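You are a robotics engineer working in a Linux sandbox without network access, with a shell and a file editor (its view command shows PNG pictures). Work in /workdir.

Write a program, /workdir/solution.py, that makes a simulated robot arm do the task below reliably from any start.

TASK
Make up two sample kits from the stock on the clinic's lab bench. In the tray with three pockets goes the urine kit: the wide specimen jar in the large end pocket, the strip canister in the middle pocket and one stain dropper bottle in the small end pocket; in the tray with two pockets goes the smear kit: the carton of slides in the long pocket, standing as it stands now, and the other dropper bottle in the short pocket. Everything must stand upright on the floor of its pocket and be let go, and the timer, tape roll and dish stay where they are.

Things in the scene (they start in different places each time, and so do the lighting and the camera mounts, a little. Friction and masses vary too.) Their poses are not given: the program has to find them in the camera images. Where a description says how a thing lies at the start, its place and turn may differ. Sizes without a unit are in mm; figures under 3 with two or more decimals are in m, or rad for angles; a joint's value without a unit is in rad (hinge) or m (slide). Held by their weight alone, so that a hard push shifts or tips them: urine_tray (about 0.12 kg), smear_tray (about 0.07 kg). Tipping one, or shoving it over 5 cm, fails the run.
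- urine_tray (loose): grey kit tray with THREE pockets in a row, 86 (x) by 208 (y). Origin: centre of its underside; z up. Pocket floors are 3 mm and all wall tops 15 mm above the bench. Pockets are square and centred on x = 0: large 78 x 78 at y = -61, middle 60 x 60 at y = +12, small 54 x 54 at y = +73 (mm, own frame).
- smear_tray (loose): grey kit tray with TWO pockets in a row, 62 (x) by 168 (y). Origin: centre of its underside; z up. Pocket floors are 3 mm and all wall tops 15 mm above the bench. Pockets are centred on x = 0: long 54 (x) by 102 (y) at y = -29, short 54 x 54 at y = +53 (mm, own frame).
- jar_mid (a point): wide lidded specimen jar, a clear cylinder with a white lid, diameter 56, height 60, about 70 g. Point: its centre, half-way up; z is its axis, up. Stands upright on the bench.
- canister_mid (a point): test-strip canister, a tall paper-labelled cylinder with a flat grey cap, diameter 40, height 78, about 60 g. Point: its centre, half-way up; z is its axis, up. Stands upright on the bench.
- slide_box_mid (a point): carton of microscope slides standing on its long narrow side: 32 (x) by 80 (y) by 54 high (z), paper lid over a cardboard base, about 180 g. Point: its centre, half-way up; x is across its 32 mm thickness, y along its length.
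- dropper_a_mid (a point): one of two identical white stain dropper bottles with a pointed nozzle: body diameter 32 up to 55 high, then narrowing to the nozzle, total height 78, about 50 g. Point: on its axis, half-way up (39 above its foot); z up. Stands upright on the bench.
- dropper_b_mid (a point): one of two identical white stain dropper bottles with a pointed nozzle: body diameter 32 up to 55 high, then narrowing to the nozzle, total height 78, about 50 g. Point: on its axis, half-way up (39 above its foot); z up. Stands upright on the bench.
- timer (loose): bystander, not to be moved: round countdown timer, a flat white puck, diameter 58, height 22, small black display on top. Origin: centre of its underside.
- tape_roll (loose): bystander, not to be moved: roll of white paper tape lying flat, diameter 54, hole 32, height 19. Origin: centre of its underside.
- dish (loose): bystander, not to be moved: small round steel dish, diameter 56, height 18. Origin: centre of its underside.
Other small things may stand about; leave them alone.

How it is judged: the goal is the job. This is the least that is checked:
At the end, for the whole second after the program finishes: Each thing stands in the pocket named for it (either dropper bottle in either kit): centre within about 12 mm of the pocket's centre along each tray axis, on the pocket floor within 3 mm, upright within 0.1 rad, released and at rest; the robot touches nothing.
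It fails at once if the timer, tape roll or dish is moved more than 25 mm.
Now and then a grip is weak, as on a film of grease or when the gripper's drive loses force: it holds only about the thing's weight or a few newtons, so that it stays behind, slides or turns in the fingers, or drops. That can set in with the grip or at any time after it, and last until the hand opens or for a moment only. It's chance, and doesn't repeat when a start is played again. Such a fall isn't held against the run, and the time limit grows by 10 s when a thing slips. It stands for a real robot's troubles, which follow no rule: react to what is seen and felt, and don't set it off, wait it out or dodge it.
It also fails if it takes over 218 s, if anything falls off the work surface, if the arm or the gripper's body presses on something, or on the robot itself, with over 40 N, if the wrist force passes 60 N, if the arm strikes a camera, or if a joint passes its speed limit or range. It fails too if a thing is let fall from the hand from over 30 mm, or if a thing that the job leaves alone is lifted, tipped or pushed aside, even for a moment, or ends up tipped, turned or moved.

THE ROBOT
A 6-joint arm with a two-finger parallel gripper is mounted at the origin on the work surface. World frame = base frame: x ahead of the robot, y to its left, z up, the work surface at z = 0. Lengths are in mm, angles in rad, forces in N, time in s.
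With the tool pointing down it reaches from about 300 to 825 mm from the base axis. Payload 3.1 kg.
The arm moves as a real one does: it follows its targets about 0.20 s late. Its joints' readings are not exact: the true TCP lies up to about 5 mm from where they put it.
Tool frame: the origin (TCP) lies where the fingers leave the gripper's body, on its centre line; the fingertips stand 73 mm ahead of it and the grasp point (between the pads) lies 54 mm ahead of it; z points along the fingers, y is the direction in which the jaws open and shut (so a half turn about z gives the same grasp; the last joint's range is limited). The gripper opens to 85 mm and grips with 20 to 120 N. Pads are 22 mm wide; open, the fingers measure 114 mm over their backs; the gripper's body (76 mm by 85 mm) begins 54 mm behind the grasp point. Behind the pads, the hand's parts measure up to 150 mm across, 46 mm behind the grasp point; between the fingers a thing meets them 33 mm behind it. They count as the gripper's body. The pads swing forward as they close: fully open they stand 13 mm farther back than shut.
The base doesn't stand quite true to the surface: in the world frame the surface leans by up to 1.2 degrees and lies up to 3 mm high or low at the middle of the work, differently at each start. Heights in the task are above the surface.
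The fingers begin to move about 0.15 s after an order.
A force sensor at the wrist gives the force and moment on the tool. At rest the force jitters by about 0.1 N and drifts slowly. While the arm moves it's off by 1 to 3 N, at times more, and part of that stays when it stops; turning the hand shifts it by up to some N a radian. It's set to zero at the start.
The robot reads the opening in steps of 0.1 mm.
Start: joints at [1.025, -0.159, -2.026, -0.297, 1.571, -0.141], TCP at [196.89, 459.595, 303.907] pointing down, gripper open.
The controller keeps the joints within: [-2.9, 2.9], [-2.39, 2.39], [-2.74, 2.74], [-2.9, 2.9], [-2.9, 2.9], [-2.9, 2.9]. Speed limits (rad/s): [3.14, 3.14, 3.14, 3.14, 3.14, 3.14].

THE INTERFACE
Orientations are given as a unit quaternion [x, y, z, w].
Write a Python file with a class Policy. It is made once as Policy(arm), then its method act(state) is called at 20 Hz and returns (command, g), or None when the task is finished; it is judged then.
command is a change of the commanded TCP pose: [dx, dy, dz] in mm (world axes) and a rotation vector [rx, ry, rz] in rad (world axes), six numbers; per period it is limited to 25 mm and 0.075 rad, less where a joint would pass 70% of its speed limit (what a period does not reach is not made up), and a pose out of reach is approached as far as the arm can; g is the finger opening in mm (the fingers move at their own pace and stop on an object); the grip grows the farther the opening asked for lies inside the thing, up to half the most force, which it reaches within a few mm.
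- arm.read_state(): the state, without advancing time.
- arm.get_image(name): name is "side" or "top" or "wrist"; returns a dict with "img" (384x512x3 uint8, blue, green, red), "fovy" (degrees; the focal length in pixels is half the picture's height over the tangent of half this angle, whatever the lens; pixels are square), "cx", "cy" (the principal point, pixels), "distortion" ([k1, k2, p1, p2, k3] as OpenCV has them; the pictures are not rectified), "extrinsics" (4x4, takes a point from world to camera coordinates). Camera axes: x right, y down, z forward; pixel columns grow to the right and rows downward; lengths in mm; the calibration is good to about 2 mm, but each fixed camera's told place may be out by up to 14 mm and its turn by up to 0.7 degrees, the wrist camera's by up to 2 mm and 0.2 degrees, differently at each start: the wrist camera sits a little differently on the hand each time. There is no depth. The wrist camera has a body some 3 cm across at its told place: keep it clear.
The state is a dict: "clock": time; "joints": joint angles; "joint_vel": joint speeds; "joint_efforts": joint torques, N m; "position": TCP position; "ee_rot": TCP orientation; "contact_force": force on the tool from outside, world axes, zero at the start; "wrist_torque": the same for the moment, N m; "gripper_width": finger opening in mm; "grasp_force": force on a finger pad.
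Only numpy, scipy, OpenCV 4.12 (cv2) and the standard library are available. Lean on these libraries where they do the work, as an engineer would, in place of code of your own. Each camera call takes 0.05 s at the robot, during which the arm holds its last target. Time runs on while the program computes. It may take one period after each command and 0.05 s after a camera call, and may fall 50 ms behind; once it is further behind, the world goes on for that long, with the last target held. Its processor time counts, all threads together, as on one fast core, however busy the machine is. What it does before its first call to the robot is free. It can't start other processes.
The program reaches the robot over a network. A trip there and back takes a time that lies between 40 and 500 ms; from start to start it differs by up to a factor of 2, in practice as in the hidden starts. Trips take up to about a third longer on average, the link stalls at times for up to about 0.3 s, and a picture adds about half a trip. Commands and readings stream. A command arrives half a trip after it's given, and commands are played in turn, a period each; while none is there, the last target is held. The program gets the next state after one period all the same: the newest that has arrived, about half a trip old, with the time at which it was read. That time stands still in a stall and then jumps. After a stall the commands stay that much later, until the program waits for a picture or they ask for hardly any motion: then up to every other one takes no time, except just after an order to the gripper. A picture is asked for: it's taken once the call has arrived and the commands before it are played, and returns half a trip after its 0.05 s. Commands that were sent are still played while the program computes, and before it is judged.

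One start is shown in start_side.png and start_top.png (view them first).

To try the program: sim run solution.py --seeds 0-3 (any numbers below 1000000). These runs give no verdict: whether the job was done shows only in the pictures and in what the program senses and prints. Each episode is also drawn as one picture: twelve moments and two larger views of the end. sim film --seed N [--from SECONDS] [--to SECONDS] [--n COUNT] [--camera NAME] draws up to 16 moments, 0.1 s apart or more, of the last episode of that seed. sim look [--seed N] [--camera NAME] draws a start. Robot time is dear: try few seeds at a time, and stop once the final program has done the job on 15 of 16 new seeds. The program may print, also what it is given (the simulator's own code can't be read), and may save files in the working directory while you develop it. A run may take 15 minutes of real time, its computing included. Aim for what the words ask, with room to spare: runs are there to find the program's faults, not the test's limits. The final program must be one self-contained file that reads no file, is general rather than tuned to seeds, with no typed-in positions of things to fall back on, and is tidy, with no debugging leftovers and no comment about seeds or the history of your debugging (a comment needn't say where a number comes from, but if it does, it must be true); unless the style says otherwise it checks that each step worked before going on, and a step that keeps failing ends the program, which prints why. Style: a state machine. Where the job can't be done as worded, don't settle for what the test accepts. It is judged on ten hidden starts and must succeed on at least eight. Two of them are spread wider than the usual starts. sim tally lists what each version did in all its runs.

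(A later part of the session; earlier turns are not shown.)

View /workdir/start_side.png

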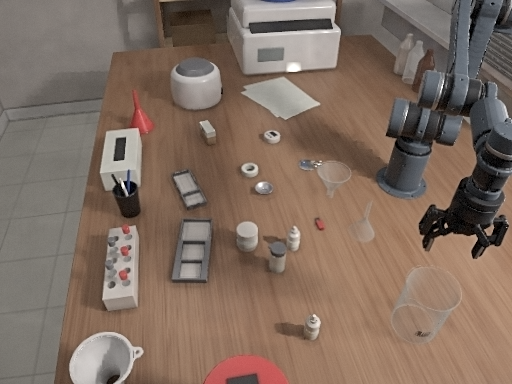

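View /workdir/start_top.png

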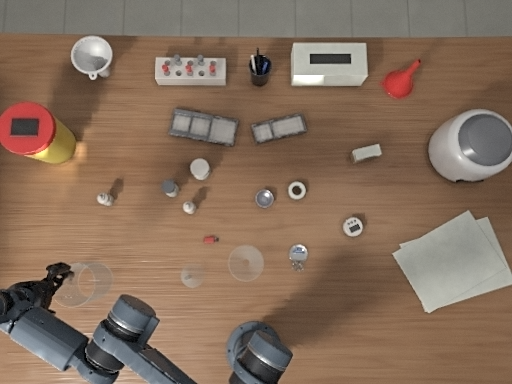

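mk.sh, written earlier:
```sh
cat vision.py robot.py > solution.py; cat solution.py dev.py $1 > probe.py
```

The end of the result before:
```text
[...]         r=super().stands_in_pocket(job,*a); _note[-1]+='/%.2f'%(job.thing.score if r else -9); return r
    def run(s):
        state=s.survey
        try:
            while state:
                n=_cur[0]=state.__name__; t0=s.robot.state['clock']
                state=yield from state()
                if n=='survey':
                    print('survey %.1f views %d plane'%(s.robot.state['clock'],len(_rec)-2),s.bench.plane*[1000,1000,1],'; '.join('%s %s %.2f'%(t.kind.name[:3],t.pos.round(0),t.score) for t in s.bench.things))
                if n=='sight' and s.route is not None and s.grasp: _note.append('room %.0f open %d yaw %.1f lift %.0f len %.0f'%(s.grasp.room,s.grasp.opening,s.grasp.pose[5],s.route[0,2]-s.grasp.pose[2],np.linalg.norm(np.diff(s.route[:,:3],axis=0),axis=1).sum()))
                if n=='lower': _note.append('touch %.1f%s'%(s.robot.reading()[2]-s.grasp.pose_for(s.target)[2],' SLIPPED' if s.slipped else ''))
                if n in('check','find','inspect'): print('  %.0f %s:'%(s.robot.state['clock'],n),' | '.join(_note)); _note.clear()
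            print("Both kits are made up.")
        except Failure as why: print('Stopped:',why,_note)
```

```bash
cd /workdir && sed -n 318,400p solution.py
```

```bash
cd /workdir && sed -n 697,1010p solution.py
```

```bash
cd /workdir && sed -n 1010,1326p solution.py
```

```text
        now, offsets, pairs = thing.nudged(x @ freedom), np.arange(-span, span + 0.1, 0.5), []
        for view in views:
            points, normals, share = outline(now, view)
            if share > 0.3:
                uv = view.project(now.world(points))
                e = view.edges(uv + offsets[:, None, None] * normals, normals)
                near = np.abs(offsets[:, None] - offsets[e.argmax(axis=0)]) <= 1.5
                peak = (np.maximum(e - 0.7 * e.max(axis=0), 0) + 1e-9) * near
                target = uv + (offsets @ peak / peak.sum(axis=0))[:, None] * normals
                pairs.append((view, points, normals, target, 0.5 * np.tanh(e.max(axis=0) / 0.08)))

        def misfit(x):
            moved = thing.nudged(x @ freedom)
            gaps = [(w, ((v.project(moved.world(p)) - t) * n).sum(axis=1)) for v, p, n, t, w in pairs]
            return np.concatenate([x] + [w * np.arctan(gap * 3 / span) * span / 3 for w, gap in gaps])

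        x = least_squares(misfit, x, max_nfev=5).x
    best = thing.nudged(x @ freedom)
    return replace(best, score=float(match(best, views)[0]))


def standing(kind, height_error):
    """The freedom of a thing that stands on a level surface."""
    return np.diag([10, 10, height_error, 0, 0, 0.2])[[0, 1, 2] if kind.round else [0, 1, 2, 5]]


TUMBLED = np.diag([10, 10, 4, 0.3, 0.3, 0.3])  # the freedom of a thing that may lie or lean anyhow


def relocate(thing, views, reach, height_error=2.0):
    """A standing thing located afresh near its last known place."""
    step = min(np.linalg.norm(view.eye - thing.pos) / view.K[0, 0] for view in views) * 2.5
    return refine(search([thing], views, reach, step)[0], views, standing(thing.kind, height_error), (4, 3, 2.5))


def excess(views, channel, points, others):
    """By how much, on average, a channel of the views is higher at some points than at others."""
    total, count = 0.0, 1e-9
    for view in views:
        a, b, image = view.project(points), view.project(others), getattr(view, channel)
        seen = sample(view.valid, a) * sample(view.valid, b)
        total, count = total + ((sample(image, a) - sample(image, b)) * seen).sum(), count + seen.sum()
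    return total / count


def orient_tray(tray, views):
    """The tray, turned end for end if its dark dividers lie the other way round."""
    dividers = block(range(-18, 19, 3), [y + l / 2 + 2 for y, _, l in tray.kind.pockets[:-1]], (tray.kind.size[2],))
    turned = replace(tray, rot=tray.rot @ turn(np.pi))
    return tray if excess(views, "light", turned.world(dividers), tray.world(dividers)) > 0 else turned


def orient_carton(carton, views):
    """A fallen carton's outline shows only its lid: put the cardboard base on the side where it is seen."""
    lid = carton.kind.parts[0].mean(axis=0)
    rot = carton.rot @ rotation(np.pi * upmost(carton))
    turned = replace(carton, rot=rot, pos=carton.world(lid) - rot @ lid)
    base = block((-8, 0, 8), (-25, 0, 25), (8, 18, 28))
    return carton if excess(views, "yellow", carton.world(base), turned.world(base)) > 0 else turned


def shading(thing, views):
    """Whether a lying cylinder's pale and dark ends show as they should (1) or the other way round (-1)."""
    if not (thing.kind.pale_dark and thing.fallen):
        return 1.0
    pale, dark = (thing.world(lathe((thing.kind.size[0] / 2, z))) for z in thing.kind.pale_dark)
    upper = np.argsort(pale[:, 2])[-5:]
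    return float(np.tanh(excess(views, "light", pale[upper], dark[upper]) / 0.25))


def attitudes(kind, on_tray):
    """Ways in which a dropped thing may have come to rest."""
    yaws = np.arange(0, 2 * np.pi, np.pi / 12)
    if kind.round:
        pitches = (1.57, 1.2, 1.95) if on_tray else (1.57,)
        rots = [turn(yaw) @ rotation([0, p, 0]) for p in pitches for yaw in yaws]
        on_wall = rotation([0, 12 / kind.size[0], 0])
        return rots + [np.eye(3)] + [turn(yaw) @ on_wall for yaw in yaws[::3] if on_tray]
    sides = [turn(yaw) @ rotation(np.pi / 2 * axis) for axis in np.eye(3)[:2] for yaw in yaws]
    leans = [(0, 0, 0)] + ([(0, 0.38, 0), (0, -0.38, 0), (0.17, 0, 0), (-0.17, 0, 0)] if on_tray else [])
    return sides + [turn(yaw) @ rotation(lean) for yaw in yaws[:12] for lean in leans]
```

```text
def righting_grasps(thing):
    """Slanted grasps from which a fallen thing can be given a quarter turn towards standing."""
    x, y, _ = np.eye(3)
    up, frames, rises = upmost(thing), [(thing, 0.0)], (0, 8, 16)
    if thing.kind.round and abs(up[2]) < 0.5:  # a lying cylinder can also be approached leaning to either side
        spin = np.arctan2(up[1], up[0]) - np.pi / 2
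        frames = [(replace(thing, rot=thing.rot @ turn(spin + roll)), roll) for roll in (0, -0.2, 0.2, -0.38, 0.38)]
        up, rises = y, (0,)
    turns = [(x, UP)] if abs(up[1]) > 0.5 else [(UP if abs(up[0]) > 0.5 else x, side * y) for side in (1, -1)]
    middle = (30 if thing.kind is DROPPER else thing.kind.size[2] / 2) * UP
    for (frame, roll), (jaw, next_up), side, slant, shift, rise, back, spare in product(
            frames, turns, (1, -1), (0.35, 0.55, 0.75, 0.95), (0, 14), rises, (6, 11), (20, 12)):
        approach = -np.cos(slant) * up - np.sin(slant) * next_up
        grasp = make_grasp(frame, side * jaw, approach, middle + shift * next_up + rise * up - back * approach, spare, next_up)
        on_pad = back < fingertip(grasp.width) - GRASP_POINT - 5
        if on_pad and grasp.held.distance(PALM - GRASP_POINT * UP).min() > 3:
            yield grasp, 0.1 * (shift + rise + back) + 0.25 * (20 - spare) + 4 * abs(slant - 0.7) + 5 * abs(roll)


class Planner:
    """Chooses grasps, places and routes that keep the hand and arm clear of what is on the bench."""

    def __init__(self, bench, camera):
        self.bench, self.camera = bench, camera

    def way_out(self, pose):
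        """The path from a grasp, first back along the fingers and then up, to where the hand clears the stock."""
        rise = max(0, self.bench.height(pose) + HOVER + 25 * np.linalg.norm(pose[3:5]) - pose[2])
        back = pose - np.r_[0.4 * rise * tool_rotation(pose)[:, 2], 0, 0, 0]
        return bezier(pose, back, np.r_[back[:2], pose[2] + rise, pose[3:]], count=12)

    def room(self, poses, points, but=None):
        """Clearance of points that move with the hand, and of the wrist link, at each pose; -inf if out of reach."""
        links = [wrist_link(pose) for pose in poses]
        in_reach = np.array([link is not None for link in links])
        links = np.array([np.zeros((6, 3)) if link is None else link for link in links])
        world = placed(points, poses)
        gaps = (self.bench.room(world, but), 4 + (world[..., 2] - self.bench.height(world)).min(axis=-1),
                np.minimum(self.bench.room(links, but), links[..., 2].min(axis=-1) - 20) - LINK_RADIUS)
        return np.where(in_reach, np.min(gaps, axis=0), -np.inf)

    def grasps(self, thing, yaw, end_yaws):
        """The feasible grasps, the best first: roomy, and with little turning of the hand before and after."""
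        options = list(righting_grasps(thing) if thing.fallen else upright_grasps(thing))
        for opening in {grasp.opening for grasp, _ in options}:
            alike, hand = [grasp for grasp, _ in options if grasp.opening == opening], hand_points(opening, self.camera)
            for grasp, room in zip(alike, self.room([g.pose for g in alike], hand, thing)):
                slanted = room > 0 and grasp.pose[3:5].round(2).any()
                grasp.room = self.room(self.way_out(grasp.pose)[::3], hand, thing).min() if slanted else room
        for grasp, handicap in options:
            turning = abs(grasp.pose[5] - yaw) + min(abs(grasp.pose[5] - end) for end in end_yaws)
            grasp.merit = min(grasp.room, 12) + 0.05 * min(grasp.room, 30) - handicap - 0.8 * turning
        return sorted((grasp for grasp, _ in options if grasp.room > 0), key=lambda g: -g.merit)

    def lookouts(self, point, height, aside, yaw):
        """Poses from which the camera sees a point of the bench: one to each side, as far out as there is room."""
        zero = base_angle(point)
        yaw = zero + np.clip(yaw - zero, -2.3, 2.3)
        frame, hand, found = turn(yaw), hand_points(OPEN, self.camera), []
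        for side in (-aside, aside):
            poses = [pose_of(point + frame @ [-20, out, height], yaw, -frame[:2, 0] * out / 400)
                     for out in np.linspace(side, 0.2 * side, 5)]
            found += [pose for pose, room in zip(poses, self.room(poses, hand)) if room > 20][:1]
        if not found:
            raise Failure("there is no way to look at a place that needs checking")
        return found

    def best_place(self, thing, grasp, targets):
        """Of several poses for a grasped thing, the one that suits the hand best, with its merit."""
        poses = np.array([grasp.pose_for(target) for target in targets])
        room = self.room(poses, hand_points(grasp.opening, self.camera), thing)
        effort = np.linalg.norm(poses[:, 3:] - grasp.pose[3:], axis=1) + np.linalg.norm(poses[:, :3] - grasp.pose[:3], axis=1) / 100
        merit = np.where(room > 0, np.minimum(room, 15) - 1.5 * effort, -np.inf)
        return targets[merit.argmax()], merit.max()

    def free_places(self, thing, next_up):
        """Poses on free patches of the bench near a thing, with next_up pointing up."""
        spots = np.array([self.bench.under(p) for p in block(range(300, 720, 30), range(-450, 451, 30), (0,))])
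        spots = spots[np.abs(np.linalg.norm(spots[:, :2], axis=1) - 540) < 130]
        gap = self.bench.room(spots[:, None] + 10 * UP, thing)
        order = np.argsort(np.linalg.norm(spots - thing.centre, axis=1) + 10 * np.maximum(90 - gap, 0))
        rot = Rotation.align_vectors([UP], [next_up])[0].as_matrix()
        return [resting(thing.kind, turn(yaw) @ rot, spot)
                for spot in spots[order[:12:2]] for yaw in np.arange(0, 2 * np.pi, np.pi / 6)]

    def route(self, thing, grasp, goal):
        """A level path for a grasped thing to above its goal: low and around the other things if there is a way."""
        start, hand = grasp.pose, hand_points(grasp.width, self.camera)
        bends = [np.zeros(6)] + [np.r_[size * turn(a)[:, 0], 0, 0, 0] for size in (140, 280) for a in np.arange(8) * np.pi / 4]
        third, options = (goal - start) / 3, []
        curves = [bezier(start, start + third + a, goal - third + b, goal) for a, b in product(bends, bends)]
        for (lift, handicap), curve in product(((STAGE + 2, 0), (55, 200), (110, 450), (180, 900)), curves):
            length = np.linalg.norm(np.diff(curve[:, :3], axis=0), axis=1).sum()
            options.append((length + handicap, lift, curve))
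        load = grasp.held.surface()
        for _, lift, curve in sorted(options, key=lambda option: option[0]):
            path = curve.copy()
            path[:, 2] = max(start[2], goal[2]) + lift
            sagged = placed(load, path[::2]) - 18 * UP  # allows for the thing sliding down in the fingers
            if (self.bench.room(sagged, thing).min() > 1 and self.clears(path, load, thing, 12)
                    and self.clears(path, hand, thing, 10)):
                return path
        return None

    def clears(self, path, points, thing, margin):
        """Whether points that move with the hand keep a margin along a path, or at least what its ends have."""
        room = self.room(path, points, thing)
        return room.min() > max(0, min(margin, room[0] - 1, room[-1] - 1))


def viewpoints(targets):
    """Few places for the hand from which the wrist camera sees every target twice, in the order of a sweep."""
    grid = block(range(340, 721, 40), range(-480, 481, 40), (330,))
    grid = grid[np.abs(np.linalg.norm(grid[:, :2], axis=1) - 570) < 180]
    offset = targets[None, :, :2] - grid[:, None, :2]
    off_centre = (np.abs(offset) / [110, 190]).max(axis=-1)
    wanted, chosen, usable = np.full(len(targets), 2), [], np.ones(len(grid), bool)
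    while len(chosen) < 12:
        gain = usable * (((off_centre < 1) * (1 - 0.1 * off_centre)) @ wanted)
        if gain.max() <= 0:
            break
        chosen.append(grid[gain.argmax()])
        wanted = np.maximum(wanted - (off_centre[gain.argmax()] < 1), 0)
        usable &= np.linalg.norm(grid - chosen[-1], axis=1) > 110
    return sorted(chosen, key=lambda point: -point[1])


# ---------------------------------------------------------------- motion

class Robot:
    """Motion and sensing. The methods that take time are generators of one command per period."""

    def __init__(self, arm, state):
        self.arm, self.state, self.opening = arm, state, OPEN
        self.pose = self.reading()
        self.mount = None  # from the tool frame to the wrist camera's

    def reading(self):
        rot = Rotation.from_quat(self.state["ee_rot"]).as_matrix()
        return pose_from(rot, self.state["position"] + GRASP_POINT * rot[:, 2])

    @property
    def force(self):
        return np.array(self.state["contact_force"])

    def step(self, pose):
        shift = tcp(pose) - tcp(self.pose)
        swing = cv2.Rodrigues(tool_rotation(pose) @ tool_rotation(self.pose).T)[0].ravel()
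        self.pose = pose
        return np.r_[shift, swing], self.opening

    def wait(self, seconds, until=lambda: False):
        """Hold still; returns whether the condition came true."""
        for _ in range(round(seconds / PERIOD)):
            if until():
                return True
            yield self.step(self.pose)
        return until()

    def follow(self, path, speed, stop=lambda: False):
        """Move through poses with soft starts and ends; returns the poses not reached if stopped."""
        path = np.vstack([self.pose, path])
        legs = np.diff(path, axis=0)
        seconds = np.maximum(np.linalg.norm(legs[:, :3], axis=1) / speed + np.linalg.norm(legs[:, 3:5], axis=1) / 0.9,
                             np.abs(legs[:, 5]) / 1.2)
        times = np.r_[0, np.cumsum(seconds + 1e-6)]
        pace = np.convolve(np.ones(int(times[-1] / PERIOD) + 1), np.hanning(8)[1:-1])
        for t in np.cumsum(pace) / pace.sum() * times[-1]:
            if stop():
                return path[times >= min(t, times[-1])]
            yield self.step(np.array([np.interp(t, times, column) for column in path.T]))
        return path[:0]

    def is_still(self):
        return np.abs(self.state["joint_vel"]).max() < 0.03

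    def has_arrived(self):
        error = np.abs(self.reading() - self.pose)
        return error[:3].max() < 4 and error[3:].max() < 0.03 and self.is_still()

    def settle(self):
        """Wait for the arm to come to rest; returns whether it did so at the commanded pose."""
        yield from self.wait(LAG)
        return (yield from self.wait(2.0, self.has_arrived))

    def trust_reading(self):
        """Take the commanded pose to be where the arm has come to rest."""
        yield from self.wait(LAG)
        if (yield from self.wait(2.0, self.is_still)):
            self.pose = self.reading()

    def picture(self, camera):
        view = View(self.arm.get_image(camera))
        self.state = self.arm.read_state()
        return view

    def look(self, pause=LAG):
        """A wrist picture, once the arm has caught up, with the hand masked out."""
        yield from self.wait(pause)
        view = self.picture("wrist")
        if self.mount is None:
            tool = np.eye(4)
            tool[:3, :3], tool[:3, 3] = tool_rotation(self.reading()), self.state["position"]
            self.mount = view.E @ tool
        tool = np.linalg.inv(view.E) @ self.mount
        view.paint(view.valid, [b @ tool[:3, :3].T + tool[:3, 3] for b in hand_blocks(self.state["gripper_width"])], 0)
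        return view

    def touch_down(self, floor, force_before):
        """Creep down until something pushes back or the grasp point is at the floor height; returns whether it did."""
        def pressed():
            return self.force[2] - force_before[2] > 2.5
        while True:
            while self.pose[2] > floor and not pressed():
                yield self.step(raised(self.pose, -0.4))
            yield from self.wait(0.2 if pressed() else 0.5)
            if pressed() or self.pose[2] <= floor:
                return pressed()


# ---------------------------------------------------------------- the job

@dataclass(eq=False)
class Job:
    """One thing and the pocket it belongs in."""
    thing: Thing
    tray: Thing
    pocket_y: float
    done: bool = False
    via_bench: bool = False  # it is to be put on the open bench first
    setbacks: int = 0

    @property
    def ready(self):
        """Whether its next move is into its pocket."""
        return not (self.thing.fallen or self.via_bench)

    def targets(self):
        pos = self.tray.world([0, self.pocket_y, POCKET_FLOOR])
        return [Thing(self.thing.kind, pos, self.tray.rot @ turn(spin)) for spin in (0, np.pi)]

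    def fulfilled_by(self, thing, tolerance=12.0):
        error = np.abs(self.tray.own(thing.pos) - [0, self.pocket_y, POCKET_FLOOR])
        square = thing.kind.round or abs(thing.rot[:, 1] @ self.tray.rot[:, 1]) > 0.95
        return error[:2].max() < tolerance and error[2] < 0.65 * tolerance and thing.lean < 0.1 and square


FREE_SPEED, CARRY_SPEED, NEAR_SPEED = 380.0, 190.0, 110.0  # mm/s
SEEN_ON_BENCH, SEEN_ON_TRAY = 0.6, 0.3                     # least scores at which a fit is believed
MAX_SETBACKS = 6


class Policy:
    """The state machine. Each state is a generator of commands that returns the next state.

    survey -> choose -> sight -> grip -> lift -> carry -> lower -> release -> check -> choose ... -> inspect
    A step that did not work leads to find, which locates the thing afresh and returns to choose.
    """

    def __init__(self, arm):
        self.arm = arm
        self.robot = self.commands = self.home = self.bench = self.planner = None
        self.jobs, self.job = [], None
        self.grasp = self.target = self.route = self.grip_view = self.grip_width = None
        self.to_pocket = self.slipped = False

    def act(self, state):
        if self.robot is None:
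            self.robot = Robot(self.arm, state)
            self.commands = self.run()
        self.robot.state = state
        return next(self.commands, None)

    def run(self):
        state = self.survey
        try:
            while state:
                state = yield from state()
            print("Both kits are made up.")
        except Failure as why:
            print(f"Stopped: {why}")

    # ---- helpers

    def setback(self, why):
        """Count a step that did not work, and give up if that keeps happening."""
        self.job.setbacks += 1
        print(f"{self.robot.state['clock']:.0f} s: the {self.job.thing.kind.name} {why}")
        if self.job.setbacks > MAX_SETBACKS:
            raise Failure(f"too many setbacks with the {self.job.thing.kind.name}; at the last, it {why}")

    def grip_is_weak(self):
        state = self.robot.state
        return state["grasp_force"] < 45 or abs(state["gripper_width"] - self.grip_width) > 3

    def hand_is_empty(self):
        return self.robot.state["gripper_width"] < self.grip_width - 4 and self.robot.state["grasp_force"] < 2

    def moved_in_hand(self, pause=LAG):
        view = yield from self.robot.look(pause)
        return has_shifted(self.grip_view, view, self.grasp.thing_at(self.grasp.pose))

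    def travel(self, goal):
        """Move the empty hand from one pose above the stock to another, higher up if something is in the way."""
        robot = self.robot
        path = np.linspace(robot.pose, goal, 20)
        if self.bench.room(placed(hand_points(OPEN, self.planner.camera), path[1:-1])).min() < 15:
            high = max(robot.pose[2], goal[2], 220)
            yield from robot.follow([raised(robot.pose, high - robot.pose[2])], FREE_SPEED)
            yield from robot.follow([raised(goal, high - goal[2])], FREE_SPEED)
        yield from robot.follow([goal], FREE_SPEED)

    def withdraw(self):
        """Open the fingers and take the hand straight out and up."""
```

```text
        """Open the fingers and take the hand straight out and up."""
        robot = self.robot
        robot.opening = self.grasp.opening
        if not (yield from robot.wait(2.5, lambda: robot.state["gripper_width"] > self.grasp.width + 8)):
            raise Failure("the fingers do not open")
        yield from robot.follow(self.planner.way_out(robot.pose), 1.5 * NEAR_SPEED)

    def view_from(self, pose):
        self.robot.opening = OPEN
        yield from self.travel(pose)
        return (yield from self.robot.look())

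    def side_view(self, tray, point, height, aside):
        """A picture of a point on a tray from the side that sets its things off best against the bare bench."""
        def backdrop(pose):
            away = (point - pose[:3])[:2]
            behind = np.r_[point[:2] + 75 * away / np.linalg.norm(away), point[2] + 10]
            return np.linalg.norm(away) + min(self.bench.room(behind[None], tray), 30)

        poses = self.planner.lookouts(point, height, aside, tray.along(self.robot.pose[5]))
        return (yield from self.view_from(max(poses, key=backdrop)))

    def trays_as_seen(self, views, reach):
        """Each tray's pose as these views have it. A tray that has plainly been shifted keeps the new pose."""
        views = [view.without([t for t in self.bench.things if not t.kind.pockets]) for view in views]
        seen = {}
        for tray in self.bench.trays:
            fit = relocate(tray, views, reach, 0.5)
            seen[tray] = fit if fit.score > 0.5 and max(outline(fit, view)[2] for view in views) > 0.6 else tray
            if np.linalg.norm(seen[tray].surface() - tray.surface(), axis=1).mean() > 7.5:
                tray.take(fit)
        return seen

    def stands_in_pocket(self, job, view, trays):
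        local = replace(job, tray=trays[job.tray])
        others = [trays.get(thing, thing) for thing in self.bench.others(job.thing)]
        fit = relocate(local.targets()[0], [view.without(others)], 12, 0.5)
        fit.score += FILL_WEIGHT * float(filling(fit, [view], [view.occupied(others)])[0])
        job.done = fit.score > SEEN_ON_TRAY and local.fulfilled_by(fit)
        if job.done:
            job.thing.take(fit)
        return job.done

    def search_around(self, point):
        """Look for the current thing around a point of the bench; returns whether it was found."""
        thing, bench, views = self.job.thing, self.bench, []
        tray = min(bench.trays, key=lambda t: t.distance(point))
        aside, yaw = (130, tray.along(self.robot.pose[5])) if bench.near_tray(point) else (70, self.robot.pose[5])
        for pose in self.planner.lookouts(bench.under(point), 205, aside, yaw):
            views.append((yield from self.view_from(pose)))
        trays = self.trays_as_seen(views, 24)
        others = [trays.get(other, other) for other in bench.others(thing)]
        spots = [view.at_height(pixel, 20) for view in views for pixel in grey_spots(view, others)]
        spots += [tray.world([0, y, 0]) for tray in bench.trays for y, _, _ in tray.kind.pockets
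                  if tray.distance(bench.under(point)) < 70]
        maps, views = [view.occupied(others) for view in views], [view.without(others) for view in views]
        tried, fits = [], []
        for spot in sorted(map(bench.under, [point] + spots), key=lambda p: np.linalg.norm(p[:2] - point[:2])):
            if len(tried) < 5 and bench.clutter_distance(spot) > 5 and all(np.linalg.norm(spot - p) > 28 for p in tried):
                tried.append(spot)
                fit = locate(thing.kind, views, maps, spot, bench.near_tray(spot))
                if fit.score > (SEEN_ON_TRAY if bench.near_tray(fit.centre) else SEEN_ON_BENCH + 0.5 * FILL_WEIGHT):
                    fits.append(fit)
                    if fit.score > 1.1 or (len(tried) == 1 and self.job.fulfilled_by(fit)):
                        break
        if fits:
            thing.take(max(fits, key=lambda t: t.score))
            # Off-centre in its pocket it might be propped on a wall, which hardly shows: then it is seated afresh.
            self.job.done = replace(self.job, tray=trays[self.job.tray]).fulfilled_by(thing, 5) and not self.job.via_bench
        return bool(fits)

    def plan(self, job):
        """A grasp for a job's thing and a pose to put it in: its pocket if it is ready for that, else the open bench."""
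        thing, planner = job.thing, self.planner
        grasps = planner.grasps(thing, self.robot.pose[5], [job.tray.along(np.pi / 2), job.tray.along(-np.pi / 2)])
        options = []
        for grasp in grasps[:40]:
            targets = job.targets() if job.ready else planner.free_places(thing, grasp.next_up)
            target, merit = planner.best_place(thing, grasp, targets)
            if np.isfinite(merit):
                options.append((grasp.merit + 0.5 * merit, grasp, target))
            if len(options) == 8:
                break
        return max(options, key=lambda option: option[0])[1:] if options else (None, None)

    # ---- states

    def survey(self):
        """Find the trays and the stock: roughly from the top camera, then closely with the wrist camera."""
        robot = self.robot
        top = robot.picture("top")
        yield from robot.look()
        self.home = raised(robot.pose, 50)
        rough = rough_trays(top)
        hand = top.project(robot.pose[:3])
        pixels = [pixel for pixel in grey_spots(top, rough) if np.linalg.norm(pixel - hand) > 45]
        points = [tray.world([0, y, 0]) for tray in rough for y in (-70, 70)] + [top.at_height(p, 30) for p in pixels]
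        views = []
        for point in viewpoints(np.array(points)):
            yield from robot.follow([pose_of(point, 0)], FREE_SPEED)
            views.append((yield from robot.look()))
        trays = [orient_tray(relocate(tray, views, 36, 10), views) for tray in rough]
        for tray in trays:
            if tray.score < SEEN_ON_BENCH:
                raise Failure(f"the {tray.kind.name} was not found")
        if len(pixels) < len(STOCK):
            raise Failure("fewer things were seen than the kits need")
        offset = np.mean([tray.pos - guess.pos for tray, guess in zip(trays, rough)], axis=0)
        fits = [identify(top, pixel, offset, views) for pixel in pixels]
        merit = [[2 * fit[kind].score - max(f.score for k, f in fit.items() if k is not kind) for fit in fits] for kind in STOCK]
        chosen = linear_sum_assignment(merit, maximize=True)[1]
        stock = [fits[i][kind] for i, kind in zip(chosen, STOCK)]
        for thing in stock:
            if thing.score < SEEN_ON_BENCH:
                raise Failure(f"no {thing.kind.name} was found")
        rest = [max((fit[kind] for kind in BYSTANDERS), key=lambda t: t.score) for i, fit in enumerate(fits) if i not in chosen]
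        rest = [replace(thing, kind=TIMER) for thing in rest if thing.score > 0.92]  # each counts as the largest of them
        self.bench = Bench(trays + stock + rest, top, offset)
        for thing in stock + rest:
            thing.pos = self.bench.under(thing.pos)
        self.planner = Planner(self.bench, np.linalg.inv(robot.mount)[:3, 3])
        pockets = [(tray, y) for tray in trays for y, _, _ in tray.kind.pockets]
        cost = [[np.linalg.norm(thing.pos - tray.world([0, y, 0])) ** 2 if thing.kind is kind else np.inf for thing in stock]
                for kind, (tray, y) in zip(STOCK, pockets)]
        self.jobs = [Job(stock[i], *pocket) for i, pocket in zip(linear_sum_assignment(cost)[1], pockets)]
        yield from robot.trust_reading()
        return self.choose

    def choose(self):
        """Go to the next thing: a fallen or half-moved one first, else the nearest that is easy to get at."""
        waiting = sorted((job for job in self.jobs if not job.done), key=lambda job: (
            not job.via_bench, not job.thing.fallen, job is not self.job, np.linalg.norm(job.thing.pos[:2] - self.robot.pose[:2])))
        if not waiting:
            return self.inspect
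        options = []
        for job in waiting:
            grasp, _ = self.plan(job)
            if grasp and (grasp.room > 9 or job is self.job or not job.ready):
                options = [(job, grasp)]
                break
            options += [(job, grasp)] if grasp else []
        if not options:
            self.job = waiting[0]
            return self.make_room
        self.job, self.grasp = max(options, key=lambda option: option[1].room)
        self.robot.opening = self.grasp.opening
        yield from self.travel(self.planner.way_out(self.grasp.pose)[-1])
        return self.sight

    def make_room(self):
        """The current thing cannot be got at: have its nearest neighbour taken out of its pocket for a while."""
        def gap(job):
            return job.thing.distance(self.job.thing.centre)

        self.setback("is hemmed in")
        neighbour = min((job for job in self.jobs if job.done), key=gap, default=None)
        if neighbour is None or gap(neighbour) > 120:
            raise Failure(f"there is no room or reach to move the {self.job.thing.kind.name}")
        neighbour.done, neighbour.via_bench = False, True
        yield from self.robot.wait(PERIOD)
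        return self.choose

    def sight(self):
        """Locate the thing from close by, and plan its move."""
        thing = self.job.thing
        view = yield from self.robot.look()
        trays = self.trays_as_seen([view], 9) if self.bench.near_tray(thing.centre) else {}
        view = view.without([trays.get(other, other) for other in self.bench.others(thing)])
        if thing.lean < 0.01:
            fit = relocate(thing, [view], 12)
        else:
            fit = levelled(refine(search([thing], [view], 6, 2.0)[0], [view], TUMBLED * 0.15))
        if fit.score < (SEEN_ON_TRAY - 0.1 if self.bench.near_tray(thing.centre) else SEEN_ON_BENCH - 0.1):
            self.setback("is not where it was")
            return self.find
        thing.take(fit)
        self.grasp, self.target = self.plan(self.job)
        self.route = self.grasp and self.planner.route(thing, self.grasp, self.grasp.pose_for(self.target))
        if self.route is None:
            self.setback("has no clear way to its place")
            self.job = None
            return self.choose
        self.to_pocket, self.slipped = self.job.ready, False
        if not (yield from self.robot.wait(1.0, self.robot.has_arrived)):
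            yield from self.robot.trust_reading()
        return self.grip

    def grip(self):
        """Go down around the thing and close the fingers on it."""
        robot, grasp = self.robot, self.grasp
        robot.opening = grasp.opening
        way_in = self.planner.way_out(grasp.pose)[::-1]
        if np.any(np.abs(way_in[0] - robot.pose) > [10, 10, 10, 0.05, 0.05, 0.05]):
            yield from self.travel(way_in[0])
        free = robot.force

        def blocked():
            return robot.force[2] - free[2] > 8

        yield from robot.follow(way_in[2:], NEAR_SPEED, blocked)
        if blocked() or not (yield from robot.settle()) or blocked():
            yield from robot.trust_reading()
            yield from self.withdraw()
            self.setback("could not be reached")
            return self.find
        robot.opening = grasp.width - 10
        yield from robot.wait(2.0, lambda: robot.state["grasp_force"] > 25 or robot.state["gripper_width"] < grasp.width - 6)
        self.grip_view = yield from robot.look()
        self.grip_width = robot.state["gripper_width"]
        if abs(self.grip_width - grasp.width) > 5 or self.grip_is_weak():
            yield from self.withdraw()
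            self.setback("was not gripped firmly")
            return self.choose if abs(self.grip_width - grasp.width) < 5 else self.find
        return self.lift

    def lift(self):
        """Raise the thing a little and see that it has come along."""
        robot = self.robot
        yield from robot.follow([raised(robot.pose, STAGE)], NEAR_SPEED, self.grip_is_weak)
        if (yield from self.moved_in_hand()) or self.grip_is_weak():
            self.setback("slipped as it was lifted")
            self.target, self.to_pocket, self.slipped = self.grasp.thing_at(self.grasp.pose), False, True
            return self.lower
        return self.carry

    def carry(self):
        """Take the thing to above its place. If the grip weakens over the open bench, put it down there."""
        robot, thing = self.robot, self.job.thing
        legs = [self.route[:1], self.route, [raised(self.grasp.pose_for(self.target), STAGE)]]
        for leg, speed in zip(legs, (NEAR_SPEED, CARRY_SPEED, NEAR_SPEED)):
            if np.abs(leg[-1] - robot.pose).max() < 8 and len(leg) == 1:
                continue
            rest = yield from robot.follow(leg, speed, self.hand_is_empty if self.slipped else self.grip_is_weak)
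            if len(rest) and not self.hand_is_empty():
                self.slipped = True
                here = self.grasp.thing_at(robot.pose)
                below = resting(thing.kind, here.rot, self.bench.under(here.centre))
                if self.bench.room(below.surface(), thing) > 10 and np.isfinite(self.planner.best_place(thing, self.grasp, [below])[1]):
                    self.setback("is loose in the fingers")
                    self.target, self.to_pocket = below, False
                    yield from robot.follow([raised(self.grasp.pose_for(below), STAGE)], NEAR_SPEED, self.hand_is_empty)
                    return self.lower
                yield from robot.follow(rest, speed, self.hand_is_empty)
            if self.hand_is_empty():
                return self.dropped
        return self.lower

    def lower(self):
        """Set the thing down by touch; all the way slowly if it may hang lower than it did."""
        robot, goal = self.robot, self.grasp.pose_for(self.target)
        if not (yield from robot.settle()):
            yield from robot.trust_reading()
            yield from robot.follow([raised(goal, STAGE)], NEAR_SPEED)
        self.slipped = self.slipped or (yield from self.moved_in_hand(0)) or self.grip_is_weak()
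        if self.hand_is_empty():
            return self.dropped
        free = robot.force
        if self.slipped:
            yield from robot.follow([np.r_[goal[:2], robot.pose[2], goal[3:]]], NEAR_SPEED)
        else:
            yield from robot.follow([raised(goal, 8)], 0.7 * NEAR_SPEED, self.grip_is_weak)
        touched = yield from robot.touch_down(goal[2] - 9, free)
        contact = robot.reading()[2]
        self.slipped = self.slipped or self.grip_is_weak() or not touched or abs(contact - goal[2]) > 8.5
        if touched:
            yield robot.step(raised(robot.pose, max(0, contact - robot.pose[2] - 0.3)))
        return self.release

    def release(self):
        self.job.thing.take(self.target)
        yield from self.withdraw()
        return self.check if self.to_pocket and not self.slipped else self.find

    def dropped(self):
        self.job.thing.take(self.grasp.thing_at(self.robot.reading()))
        yield from self.withdraw()
        self.setback("fell from the fingers")
        return self.find

    def check(self):
        """See that the thing stands in its pocket."""
        view = yield from self.side_view(self.job.tray, self.job.thing.pos, 160, 130)
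        if self.stands_in_pocket(self.job, view, self.trays_as_seen([view], 9)):
            return self.choose
        self.setback("is not seen standing in its pocket")
        return self.find

    def find(self):
        """Locate the thing, however it lies: where it was last, or else wherever the top camera sees something new."""
        job, bench = self.job, self.bench
        last = job.thing.centre
        found = yield from self.search_around(last)
        if not found:
            yield from self.travel(self.home)
            yield from self.robot.wait(LAG)
            top = self.robot.picture("top")
            spots = [bench.under(top.at_height(pixel, 20) + bench.top_offset)
                     for pixel in grey_spots(top, bench.others(job.thing), bench.top_offset)]
            spots = sorted((p for p in spots if bench.clutter_distance(p) > 10), key=lambda p: np.linalg.norm(p - last))
            for spot in spots[:2] + sorted((tray.pos for tray in bench.trays), key=lambda p: np.linalg.norm(p - last)):
                found = found or (yield from self.search_around(spot))
        if not found:
            raise Failure(f"the {job.thing.kind.name} cannot be found")
        job.via_bench = not job.done and min(tray.distance(job.thing.surface()).min() for tray in bench.trays) < 0
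        return self.choose

    def inspect(self):
        """Look over both finished kits, in case something was knocked after it was checked."""
        for tray in sorted(self.bench.trays, key=lambda t: np.linalg.norm(t.pos - self.robot.pose[:3])):
            view = yield from self.side_view(tray, tray.pos, 240, 170)
            trays = self.trays_as_seen([view], 9)
            for job in self.jobs:
                if job.tray is tray and not self.stands_in_pocket(job, view, trays):
                    self.job = job
                    self.setback("is no longer seen standing in its pocket")
                    return self.find
        return None
```

```bash
cd /workdir && python3 - <<'E'
s=open('robot.py').read()
def sub(a,b):
    global s
    assert s.count(a)==1,a
    s=s.replace(a,b)
sub('    def release(self):\n','    def release(self):\n        """Let go. Unless it went into its pocket as planned, the thing has to be located afresh."""\n')
sub('    def dropped(self):\n','    def dropped(self):\n        """The fingers have closed on nothing: note where that happened and look there."""\n')
open('robot.py','w').write(s)
E
sh mk.sh inj.py && sim run probe.py --seeds 31 2>&1 | tail -60
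```

```text
seed 31: stopped at 218.01 s: out of time (218.01 s, 20.3 s of it while the program computed)
  peaks (forces smoothed over 0.04 s; joint_speed as a share of its limit): {'wrist_N': 19.27, 'joint_speed': 0.57}
  printed:
    survey 17.3 views 9 plane [9.32 6.47 0.91] uri [ 616. -222.    0.] 0.93; sme [681. 168.   4.] 0.99; jar [452. 154.   1.] 0.96; can [610. 356.   4.] 0.94; dro [469. -86.  -0.] 0.95; car [488.  88.   1.] 0.97; dro [ 528. -133.    0.] 0.94; tim [ 387. -282.   -2.] 0.99; tim [429. 282.   2.] 1.00; tim [ 555. -394.   -1.] 1.00
      INJECT dropper 0.28 [ 550.12 -137.41   91.12    0.      0.     -1.39]
    25 s: the dropper fell from the fingers
          locate dropper [ 592.33 -148.05    0.66] True -> [ 558.22 -135.72   26.37] [0.95 0.02 0.3 ] 1.23
      30 find: sig dro [-4.2  0.8 -0.2] 0.96 | room 25 open 54 yaw -1.3 lift 40 len 95
          locate dropper [ 480.   -210.     -0.79] False -> [ 484.23 -211.6    36.36] [0. 0. 1.] 1.48
      50 find: room 10 open 52 yaw 0.0 lift 40 len 114 | touch 0.3
      63 check: sig dro [-0.6  1.6  0.3] 0.97 | room 39 open 54 yaw 1.6 lift 42 len 147 | touch 0.5 | che dro [ 2.1 -3.4  0. ] 0.55/0.59
      INJECT dropper 0.28 [527.29  -2.33  95.36   0.     0.     1.53]
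    70 s: the dropper is loose in the fingers
    72 s: the dropper fell from the fingers
          locate dropper [581.78  73.36   1.99] False -> [550.99  -9.55  39.39] [0. 0. 1.] 1.48
      75 find: sig dro [0.3 4.4 0.2] 0.96 | room 41 open 54 yaw 1.6 lift 44 len 374 | touch 35.0 SLIPPED
      89 check: sig dro [ 0.2 -0.1  0.8] 0.95 | room 41 open 54 yaw 1.3 lift 43 len 269 | touch 0.8 | che dro [-3.3 -2.3  0. ] 0.57/0.60
      INJECT jar 0.84 [ 572.39 -210.79   76.12    0.      0.      1.63]
          locate jar [ 614.78 -283.47   -0.01] True -> [ 620.58 -261.22   31.84] [0. 0. 1.] 0.71
          locate jar [ 619.52 -232.98    0.36] True -> [ 620.64 -261.24   31.76] [0. 0. 1.] 0.71
          locate jar [ 626.27 -363.84   -0.42] True -> [ 631.22 -326.23   29.63] [-0.06  1.    0.  ] 0.51
          locate jar [ 614.06 -172.23    0.7 ] True -> [ 619.24 -203.65   31.9 ] [ 0.02 -1.   -0.  ] 0.25
          locate jar [ 475.29 -193.47   -0.73] False -> [ 483.61 -179.13   29.98] [0. 0. 1.] 0.1
      105 find: sig jar [ 0.3  3.2 -2.3] 0.99 | room 28 open 78 yaw 1.8 lift 41 len 547 | touch 37.2 SLIPPED
          locate jar [ 480.   -210.     -0.79] False -> [ 484.44 -211.12   26.49] [0. 0. 1.] 1.49
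      126 find: sig jar [-0.9 -0.2 -1. ] 0.53 | room 14 open 78 yaw 1.6 lift 37 len 149 | touch -2.7
      140 check: sig jar [-0.5 -0.  -0.3] 0.99 | room 28 open 78 yaw 1.6 lift 44 len 190 | touch -1.9 | che jar [ 1.5 -2.8 -0. ] 0.62/0.67
      INJECT carton 0.74 [627.03 126.24  87.36   0.     0.     1.21]
    150 s: the carton fell from the fingers
          locate carton [665.22 135.67   3.17] True -> [712.25 148.54  33.57] [-1.    0.08 -0.  ] 0.41
          locate carton [583.9  134.73   2.41] False -> [601.69 131.03  18.41] [-0.95  0.31  0.  ] 1.08
          locate carton [697.14 228.68   4.07] True -> [683.28 223.85  45.64] [0.07 1.   0.  ] 0.11
          locate carton [504.04 150.51   1.77] False -> [600.73 131.12  17.77] [-0.95  0.31  0.  ] 1.08
      153 find: sig car [ 0.1 -1.4 -1.9] 0.98 | room 31 open 54 yaw 0.7 lift 45 len 194
          locate carton [570.   150.     2.38] False -> [575.19 152.75  42.38] [-1.    0.02  0.  ] 1.01
          locate carton [532.45 144.94   2.  ] False -> [575.05 152.73  42.  ] [-1.    0.02 -0.  ] 1.0
          locate carton [427.54 185.13   1.28] False -> [407.94 190.27  17.28] [-1.    0.03  0.  ] 0.22
      176 find: room 11 open 74 yaw 1.3 lift 42 len 31 | touch 1.1
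      194 check: sig can [ 0.6  3.2 -1.4] 0.85 | room 43 open 62 yaw 1.6 lift 37 len 704 | touch -0.6 | che can [ 2.6 -3.3 -0.1] 0.59/0.57
    194 s: the carton is hemmed in
          locate dropper [570.   270.     3.15] False -> [574.35 270.42  40.59] [0. 0. 1.] 1.47
      210 find: sig dro [ 2.   4.  -0.1] 0.35 | room 25 open 54 yaw 1.7 lift 37 len 134 | touch -0.4
    saved 1799225410380
seed 31 drawn, picture: /workdir/pics/film_25_31.png
1 run
```

View /workdir/pics/film_25_31.png

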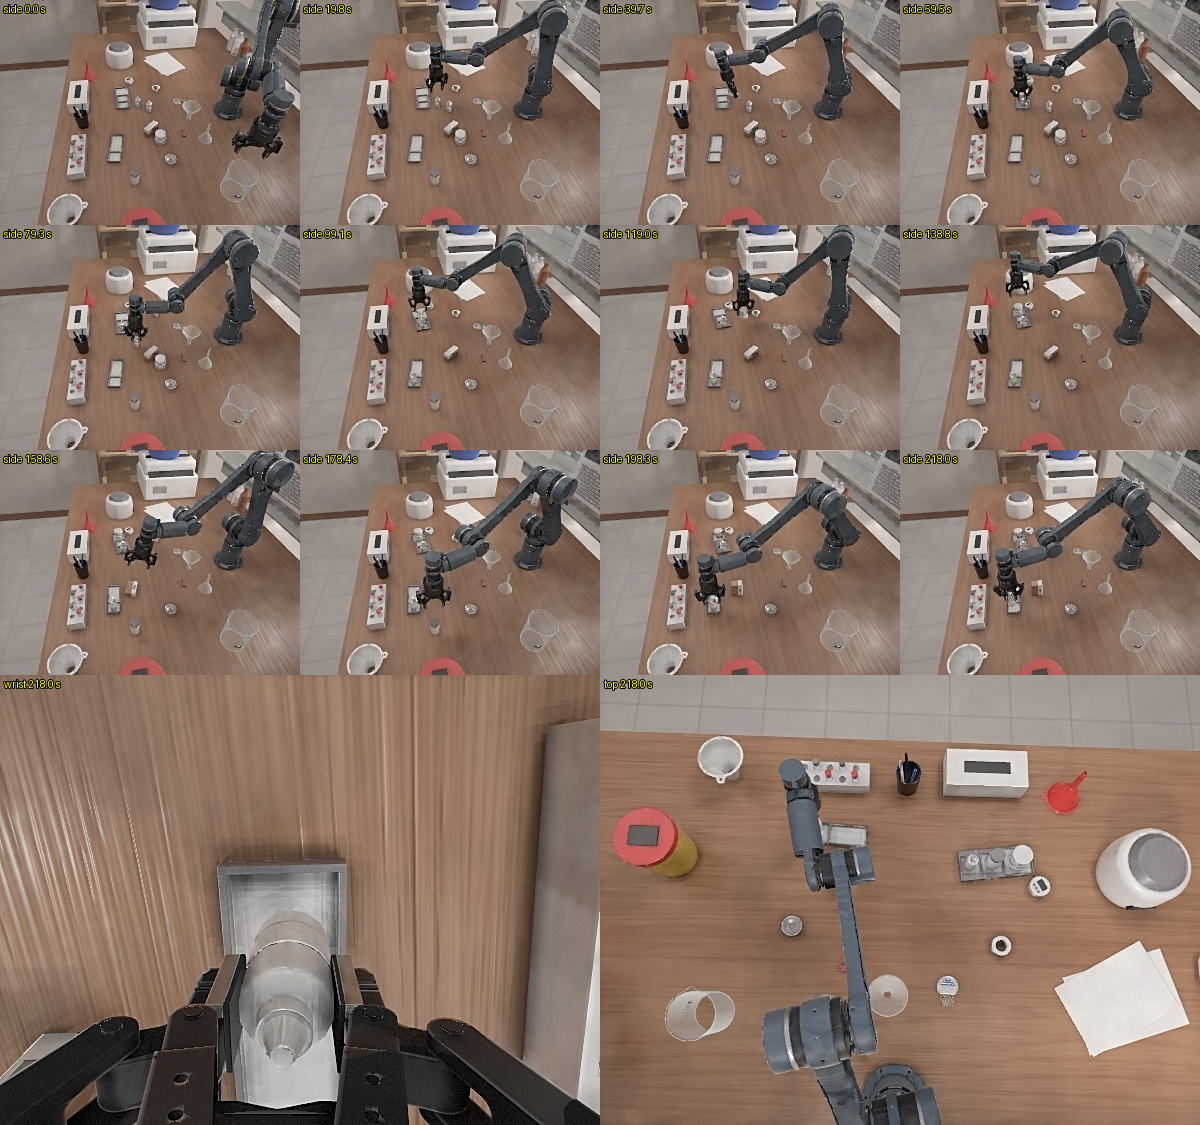

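```bash
cd /workdir && cat t8.py | head -60
```

```text
from solution import *
import solution, pickle, glob, time
np.set_printoptions(precision=2,suppress=True,linewidth=200)
KN={k.name:k for k in STOCK+TRAYS+BYSTANDERS}
def load(key):
    f=min(glob.glob('data/r_*'),key=lambda f:abs(int(f[7:-4])-key)); rec,log,th=pickle.load(open(f,'rb'))
    return rec,log,[Thing(KN[n],p,r) for n,p,r in th]
def mk(r):
    v=View(r); v.raw=r
    rot=Rotation.from_quat(r['st']['ee_rot']).as_matrix(); v.rot=rot; v.tcp=r['st']['position']
    v.paint(v.valid,[b@rot.T+v.tcp for b in hand_blocks(r['st']['gripper_width'])],0); return v
def draw(v,things,c=None,sz=170,k=3):
    im=cv2.undistort(v.raw['img'],v.K,np.array(v.raw['distortion'])); im[v.valid==0,0]=160
    u0=v.project(things[0].centre) if c is None else np.array(c,float)
    im=cv2.resize(cv2.getRectSubPix(im,(sz,sz),tuple(map(float,u0))),None,fx=k,fy=k,interpolation=cv2.INTER_CUBIC)
    for t in things:
        p,n,s=outline(t,v)
        for u in v.project(t.world(p)): cv2.circle(im,tuple(np.rint((u-u0)*k+sz*k/2-.5).astype(int)),1,(0,255,0),-1)
    return im
def policy(rec,T):
    top=View(rec[0]); rough=rough_trays(top); off=np.mean([a.pos-b.pos for a,b in zip(T,rough)],axis=0)
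    P=Policy(None); P.bench=Bench(T,top,off); P.planner=Planner(P.bench,np.array([72.8,6.5,-70])); P.robot=Robot(None,rec[-1]['st']); return P
if __name__=='__main__':
    rec,log,T=load(1799222860369); P=policy(rec,T)
    P.bench.clutter=[(c*0+500,h) for c,h in P.bench.clutter]
    t0=time.time(); job=Job(T[3],T[0],12); g,tg=P.plan(job); print(time.time()-t0, g and (g.pose,g.room,g.opening,g.pose_for(tg)))
    if g: r=P.planner.route(T[3],g,g.pose_for(tg)); print(time.time()-t0,r[[0,-1]])
    v=mk([r for r in rec if r['tag']=='check' and abs(r['st']['clock']-87.5)<1][0])
    car=T[5]; P.bench.things=[T[0],T[1],car]; j=Job(car,T[1],-29); car.take(j.targets()[0])
    tr=P.trays_as_seen([v],9)[T[1]]; print(T[1].own(tr.pos),tr.score)
    w=v.without([tr]); tg=Job(car,tr,-29).targets()[0]; f=relocate(tg,[w],12,.5); print(tg.own(f.pos),f.score)
    print(match(tg,[w],np.arange(-12,13)[:,None]*tg.rot[:,1]))
    out=[draw(v,[f,tr],sz=260,k=2)]
    rec,log,T=load(1799222935826)
    for r in rec:
        if r['tag']=='inspect': out.append(draw(mk(r),T[:7],c=(256,150),sz=260,k=2))
    cv2.imwrite('m.png',np.hstack(out))
```

```bash
cd /workdir && cat > t20.py <<'E'
from t8 import *
rec,log,T=load(1799225410380); P=policy(rec,T)
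for t in T: print(t.kind.name,t.pos,t.rot[:,2])
car=[t for t in T if t.kind is CARTON][0]; print(car.rot, upmost(car))
pl=P.planner
for g,h in list(righting_grasps(car))[::2]:
    hand=hand_points(g.opening,pl.camera); w=placed(hand,[g.pose]); l=wrist_link(g.pose)
    print(g.pose,g.opening,'things %.0f'%P.bench.room(w,car)[0],'clut %.0f'%P.bench.clutter_distance(w).min(),'link',None if l is None else (P.bench.room(l[None],car)-55, l[:,2].min()), pl.room(pl.way_out(g.pose)[::3],hand,car))
print(len(pl.grasps(car,0,[0])))
E
python3 t20.py | cut -c1-220
```

```text
urine tray [ 622.17 -272.48   -0.2 ] [0. 0. 1.]
smear tray [692.13 175.92   4.15] [0. 0. 1.]
jar [ 631.81 -333.62    2.82] [0. 0. 1.]
canister [ 624.39 -261.21    2.72] [0. 0. 1.]
dropper [573.87 270.63   2.23] [0. 0. 1.]
carton [602.19 152.28  42.38] [-1.    0.02  0.  ]
dropper [ 621.58 -150.23    3.13] [0. 0. 1.]
timer [ 387.37 -281.76   -2.12] [0. 0. 1.]
timer [429.49 281.99   1.92] [0. 0. 1.]
timer [ 555.26 -393.81   -1.28] [0. 0. 1.]
[[-0.02  0.   -1.  ]
 [-1.   -0.    0.02]
 [ 0.    1.    0.  ]] [0. 1. 0.]
[571.42 152.82  60.71  -0.01  -0.35  -0.02] 52.0 things 1 clut -11 link (array([5.37]), np.float64(191.50206002719716)) [1.28 1.   1.   1.73]
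[573.13 152.79  64.01  -0.01  -0.35  -0.02] 52.0 things 1 clut -8 link (array([5.37]), np.float64(194.79833341403645)) [1.43 1.15 1.18 1.78]
[571.42 152.82  68.71  -0.01  -0.35  -0.02] 52.0 things 1 clut -11 link (array([5.37]), np.float64(199.50206002719716)) [1.28 1.   1.18 1.85]
[559.14 153.03  56.01  -0.01  -0.35  -0.02] 52.0 things 1 clut -19 link (array([-3.39]), np.float64(186.85639485302858)) [-3.39  0.48  0.74  1.67]
[557.42 153.06  60.71  -0.01  -0.35  -0.02] 52.0 things 1 clut -19 link (array([-5.8]), np.float64(191.5606965756146)) [-5.8   0.48  0.74  1.74]
[559.14 153.03  64.01  -0.01  -0.35  -0.02] 52.0 things 1 clut -19 link (array([-3.39]), np.float64(194.85639485302858)) [-3.39  0.48  0.79  1.79]
[557.42 153.06  68.71  -0.01  -0.35  -0.02] 52.0 things 1 clut -19 link (array([-5.44]), np.float64(199.5606965756146)) [-5.44  0.48  0.95  1.8 ]
[569.44 152.85  59.76  -0.01  -0.55  -0.02] 52.0 things 1 clut -17 link (array([-14.75]), np.float64(135.1498399914796)) [-14.75 -22.55 -26.14   1.56]
[572.06 152.81  63.49  -0.01  -0.55  -0.02] 52.0 things 1 clut -15 link (array([-12.36]), np.float64(138.87044640921494)) [-12.36 -20.01 -24.19   1.61]
[569.44 152.85  67.76  -0.01  -0.55  -0.02] 52.0 things 1 clut -17 link (array([-14.75]), np.float64(143.1498399914796)) [-14.75 -22.55 -21.88   1.68]
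[555.44 153.1   51.76  -0.01  -0.55  -0.02] 52.0 things 0 clut -23 link (array([-25.]), np.float64(127.24446167239832)) [-25.   -33.79 -30.2    0.75]
[558.06 153.05  55.49  -0.01  -0.55  -0.02] 52.0 things 0 clut -23 link (array([-25.]), np.float64(130.96354034644799)) [-25.   -31.57 -28.25   1.55]
[555.44 153.1   59.76  -0.01  -0.55  -0.02] 52.0 things 0 clut -23 link (array([-25.]), np.float64(135.2444616723983)) [-25.   -31.57 -25.95   1.72]
[558.06 153.05  63.49  -0.01  -0.55  -0.02] 52.0 things 0 clut -23 link (array([-25.]), np.float64(138.96354034644799)) [-25.   -29.54 -24.     1.62]
[555.44 153.1   67.76  -0.01  -0.55  -0.02] 52.0 things 0 clut -23 link (array([-25.]), np.float64(143.2444616723983)) [-25.   -31.57 -21.69   1.69]
[571.1  152.82  62.77  -0.01  -0.75  -0.02] 52.0 things 1 clut -19 link (array([-21.46]), np.float64(79.49010785270079)) [-21.46 -31.57 -38.03 -38.84]
[567.69 152.88  66.43  -0.01  -0.75  -0.02] 52.0 things 1 clut -21 link (array([-26.7]), np.float64(83.17520375301984)) [-26.7  -33.79 -37.51 -40.  ]
[553.7  153.13  50.43  -0.01  -0.75  -0.02] 52.0 things 1 clut -21 link (array([-35.79]), np.float64(67.29131316734998)) [-35.79 -42.27 -48.29 -52.  ]
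[557.1  153.07  54.77  -0.01  -0.75  -0.02] 52.0 things 1 clut -19 link (array([-33.79]), np.float64(71.60357951234707)) [-33.79 -38.84 -44.18 -48.29]
[553.7  153.13  58.43  -0.01  -0.75  -0.02] 52.0 things 1 clut -21 link (array([-35.79]), np.float64(75.29131316734998)) [-35.79 -40.   -46.51 -50.76]
[557.1  153.07  62.77  -0.01  -0.75  -0.02] 52.0 things 1 clut -19 link (array([-33.79]), np.float64(79.60357951234707)) [-33.79 -38.84 -44.18 -46.51]
[553.7  153.13  66.43  -0.01  -0.75  -0.02] 52.0 things 1 clut -21 link (array([-35.79]), np.float64(83.29131316734998)) [-35.79 -40.   -46.51 -48.29]
[566.25 152.91  56.78  -0.02  -0.95  -0.02] 52.0 things 0 clut -23 link (array([-27.67]), np.float64(13.860014840329342)) [-61.14 -43.27 -45.51 -48.29]
[570.31 152.84  61.87  -0.02  -0.95  -0.02] 52.0 things 1 clut -21 link (array([-23.11]), np.float64(18.921821089970564)) [-56.08 -39.07 -44.18 -46.51]
[566.25 152.91  64.78  -0.02  -0.95  -0.02] 52.0 things 0 clut -23 link (array([-25.45]), np.float64(21.86001484032934)) [-53.14 -38.03 -45.51 -48.29]
[556.31 153.08  45.87  -0.02  -0.95  -0.02] 52.0 things 0 clut -23 link (array([-35.79]), np.float64(3.028102791901375)) [-71.97 -52.23 -53.2  -53.2 ]
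[552.25 153.15  48.78  -0.02  -0.95  -0.02] 52.0 things 1 clut -21 link (array([-38.03]), np.float64(5.9694803186409615)) [-69.03 -49.76 -53.28 -53.2 ]
[556.31 153.08  53.87  -0.02  -0.95  -0.02] 52.0 things 0 clut -23 link (array([-35.79]), np.float64(11.028102791901375)) [-63.97 -45.58 -52.   -53.28]
[552.25 153.15  56.78  -0.02  -0.95  -0.02] 52.0 things 1 clut -21 link (array([-38.03]), np.float64(13.969480318640962)) [-61.03 -46.51 -53.2  -53.2 ]
[556.31 153.08  61.87  -0.02  -0.95  -0.02] 52.0 things 0 clut -23 link (array([-35.79]), np.float64(19.028102791901375)) [-55.97 -45.51 -50.76 -53.2 ]
[552.25 153.15  64.78  -0.02  -0.95  -0.02] 52.0 things 1 clut -21 link (array([-38.03]), np.float64(21.96948031864096)) [-53.03 -46.51 -52.   -53.28]
[571.42 152.82  60.71  -0.01  -0.35   3.12] 52.0 things 1 clut -20 link None [-inf -inf -inf -inf]
[573.13 152.79  64.01  -0.01  -0.35   3.12] 52.0 things 1 clut -16 link None [-inf -inf -inf -inf]
[571.42 152.82  68.71  -0.01  -0.35   3.12] 52.0 things 1 clut -12 link None [-inf -inf -inf -inf]
[559.14 153.03  56.01  -0.01  -0.35   3.12] 52.0 things 1 clut -19 link None [-inf -inf -inf -inf]
[557.42 153.06  60.71  -0.01  -0.35   3.12] 52.0 things 1 clut -19 link None [-inf -inf -inf -inf]
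[559.14 153.03  64.01  -0.01  -0.35   3.12] 52.0 things 1 clut -19 link None [-inf -inf -inf -inf]
[557.42 153.06  68.71  -0.01  -0.35   3.12] 52.0 things 1 clut -19 link None [-inf -inf -inf -inf]
[569.44 152.85  59.76  -0.01  -0.55   3.12] 52.0 things 0 clut -28 link None [-inf -inf -inf -inf]
[572.06 152.81  63.49  -0.01  -0.55   3.12] 52.0 things 0 clut -24 link None [-inf -inf -inf -inf]
[569.44 152.85  67.76  -0.01  -0.55   3.12] 52.0 things 1 clut -20 link None [-inf -inf -inf -inf]
[555.44 153.1   51.76  -0.01  -0.55   3.12] 52.0 things 0 clut -25 link None [-inf -inf -inf -inf]
[558.06 153.05  55.49  -0.01  -0.55   3.12] 52.0 things 0 clut -25 link None [-inf -inf -inf -inf]
[555.44 153.1   59.76  -0.01  -0.55   3.12] 52.0 things 0 clut -25 link None [-inf -inf -inf -inf]
[558.06 153.05  63.49  -0.01  -0.55   3.12] 52.0 things 0 clut -24 link None [-inf -inf -inf -inf]
[555.44 153.1   67.76  -0.01  -0.55   3.12] 52.0 things 0 clut -23 link None [-inf -inf -inf -inf]
[571.1  152.82  62.77  -0.01  -0.75   3.12] 52.0 things 0 clut -28 link None [-inf -inf -inf -inf]
[567.69 152.88  66.43  -0.01  -0.75   3.12] 52.0 things 0 clut -25 link None [-inf -inf -inf -inf]
[553.7  153.13  50.43  -0.01  -0.75   3.12] 52.0 things 1 clut -21 link None [-inf -inf -inf -inf]
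[557.1  153.07  54.77  -0.01  -0.75   3.12] 52.0 things 1 clut -19 link None [-inf -inf -inf -inf]
[553.7  153.13  58.43  -0.01  -0.75   3.12] 52.0 things 1 clut -21 link None [-inf -inf -inf -inf]
[557.1  153.07  62.77  -0.01  -0.75   3.12] 52.0 things 1 clut -19 link None [-inf -inf -inf -inf]
[553.7  153.13  66.43  -0.01  -0.75   3.12] 52.0 things 1 clut -21 link None [-inf -inf -inf -inf]
[566.25 152.91  56.78  -0.02  -0.95   3.12] 52.0 things 0 clut -23 link None [-inf -inf -inf -inf]
[570.31 152.84  61.87  -0.02  -0.95   3.12] 52.0 things 0 clut -23 link None [-inf -inf -inf -inf]
[566.25 152.91  64.78  -0.02  -0.95   3.12] 52.0 things 0 clut -23 link None [-inf -inf -inf -inf]
[556.31 153.08  45.87  -0.02  -0.95   3.12] 52.0 things 0 clut -23 link None [-inf -inf -inf -inf]
[552.25 153.15  48.78  -0.02  -0.95   3.12] 52.0 things 1 clut -21 link None [-inf -inf -inf -inf]
[556.31 153.08  53.87  -0.02  -0.95   3.12] 52.0 things 0 clut -23 link None [-inf -inf -inf -inf]
[552.25 153.15  56.78  -0.02  -0.95   3.12] 52.0 things 1 clut -21 link None [-inf -inf -inf -inf]
[556.31 153.08  61.87  -0.02  -0.95   3.12] 52.0 things 0 clut -23 link None [-inf -inf -inf -inf]
[552.25 153.15  64.78  -0.02  -0.95   3.12] 52.0 things 1 clut -21 link None [-inf -inf -inf -inf]
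6
```

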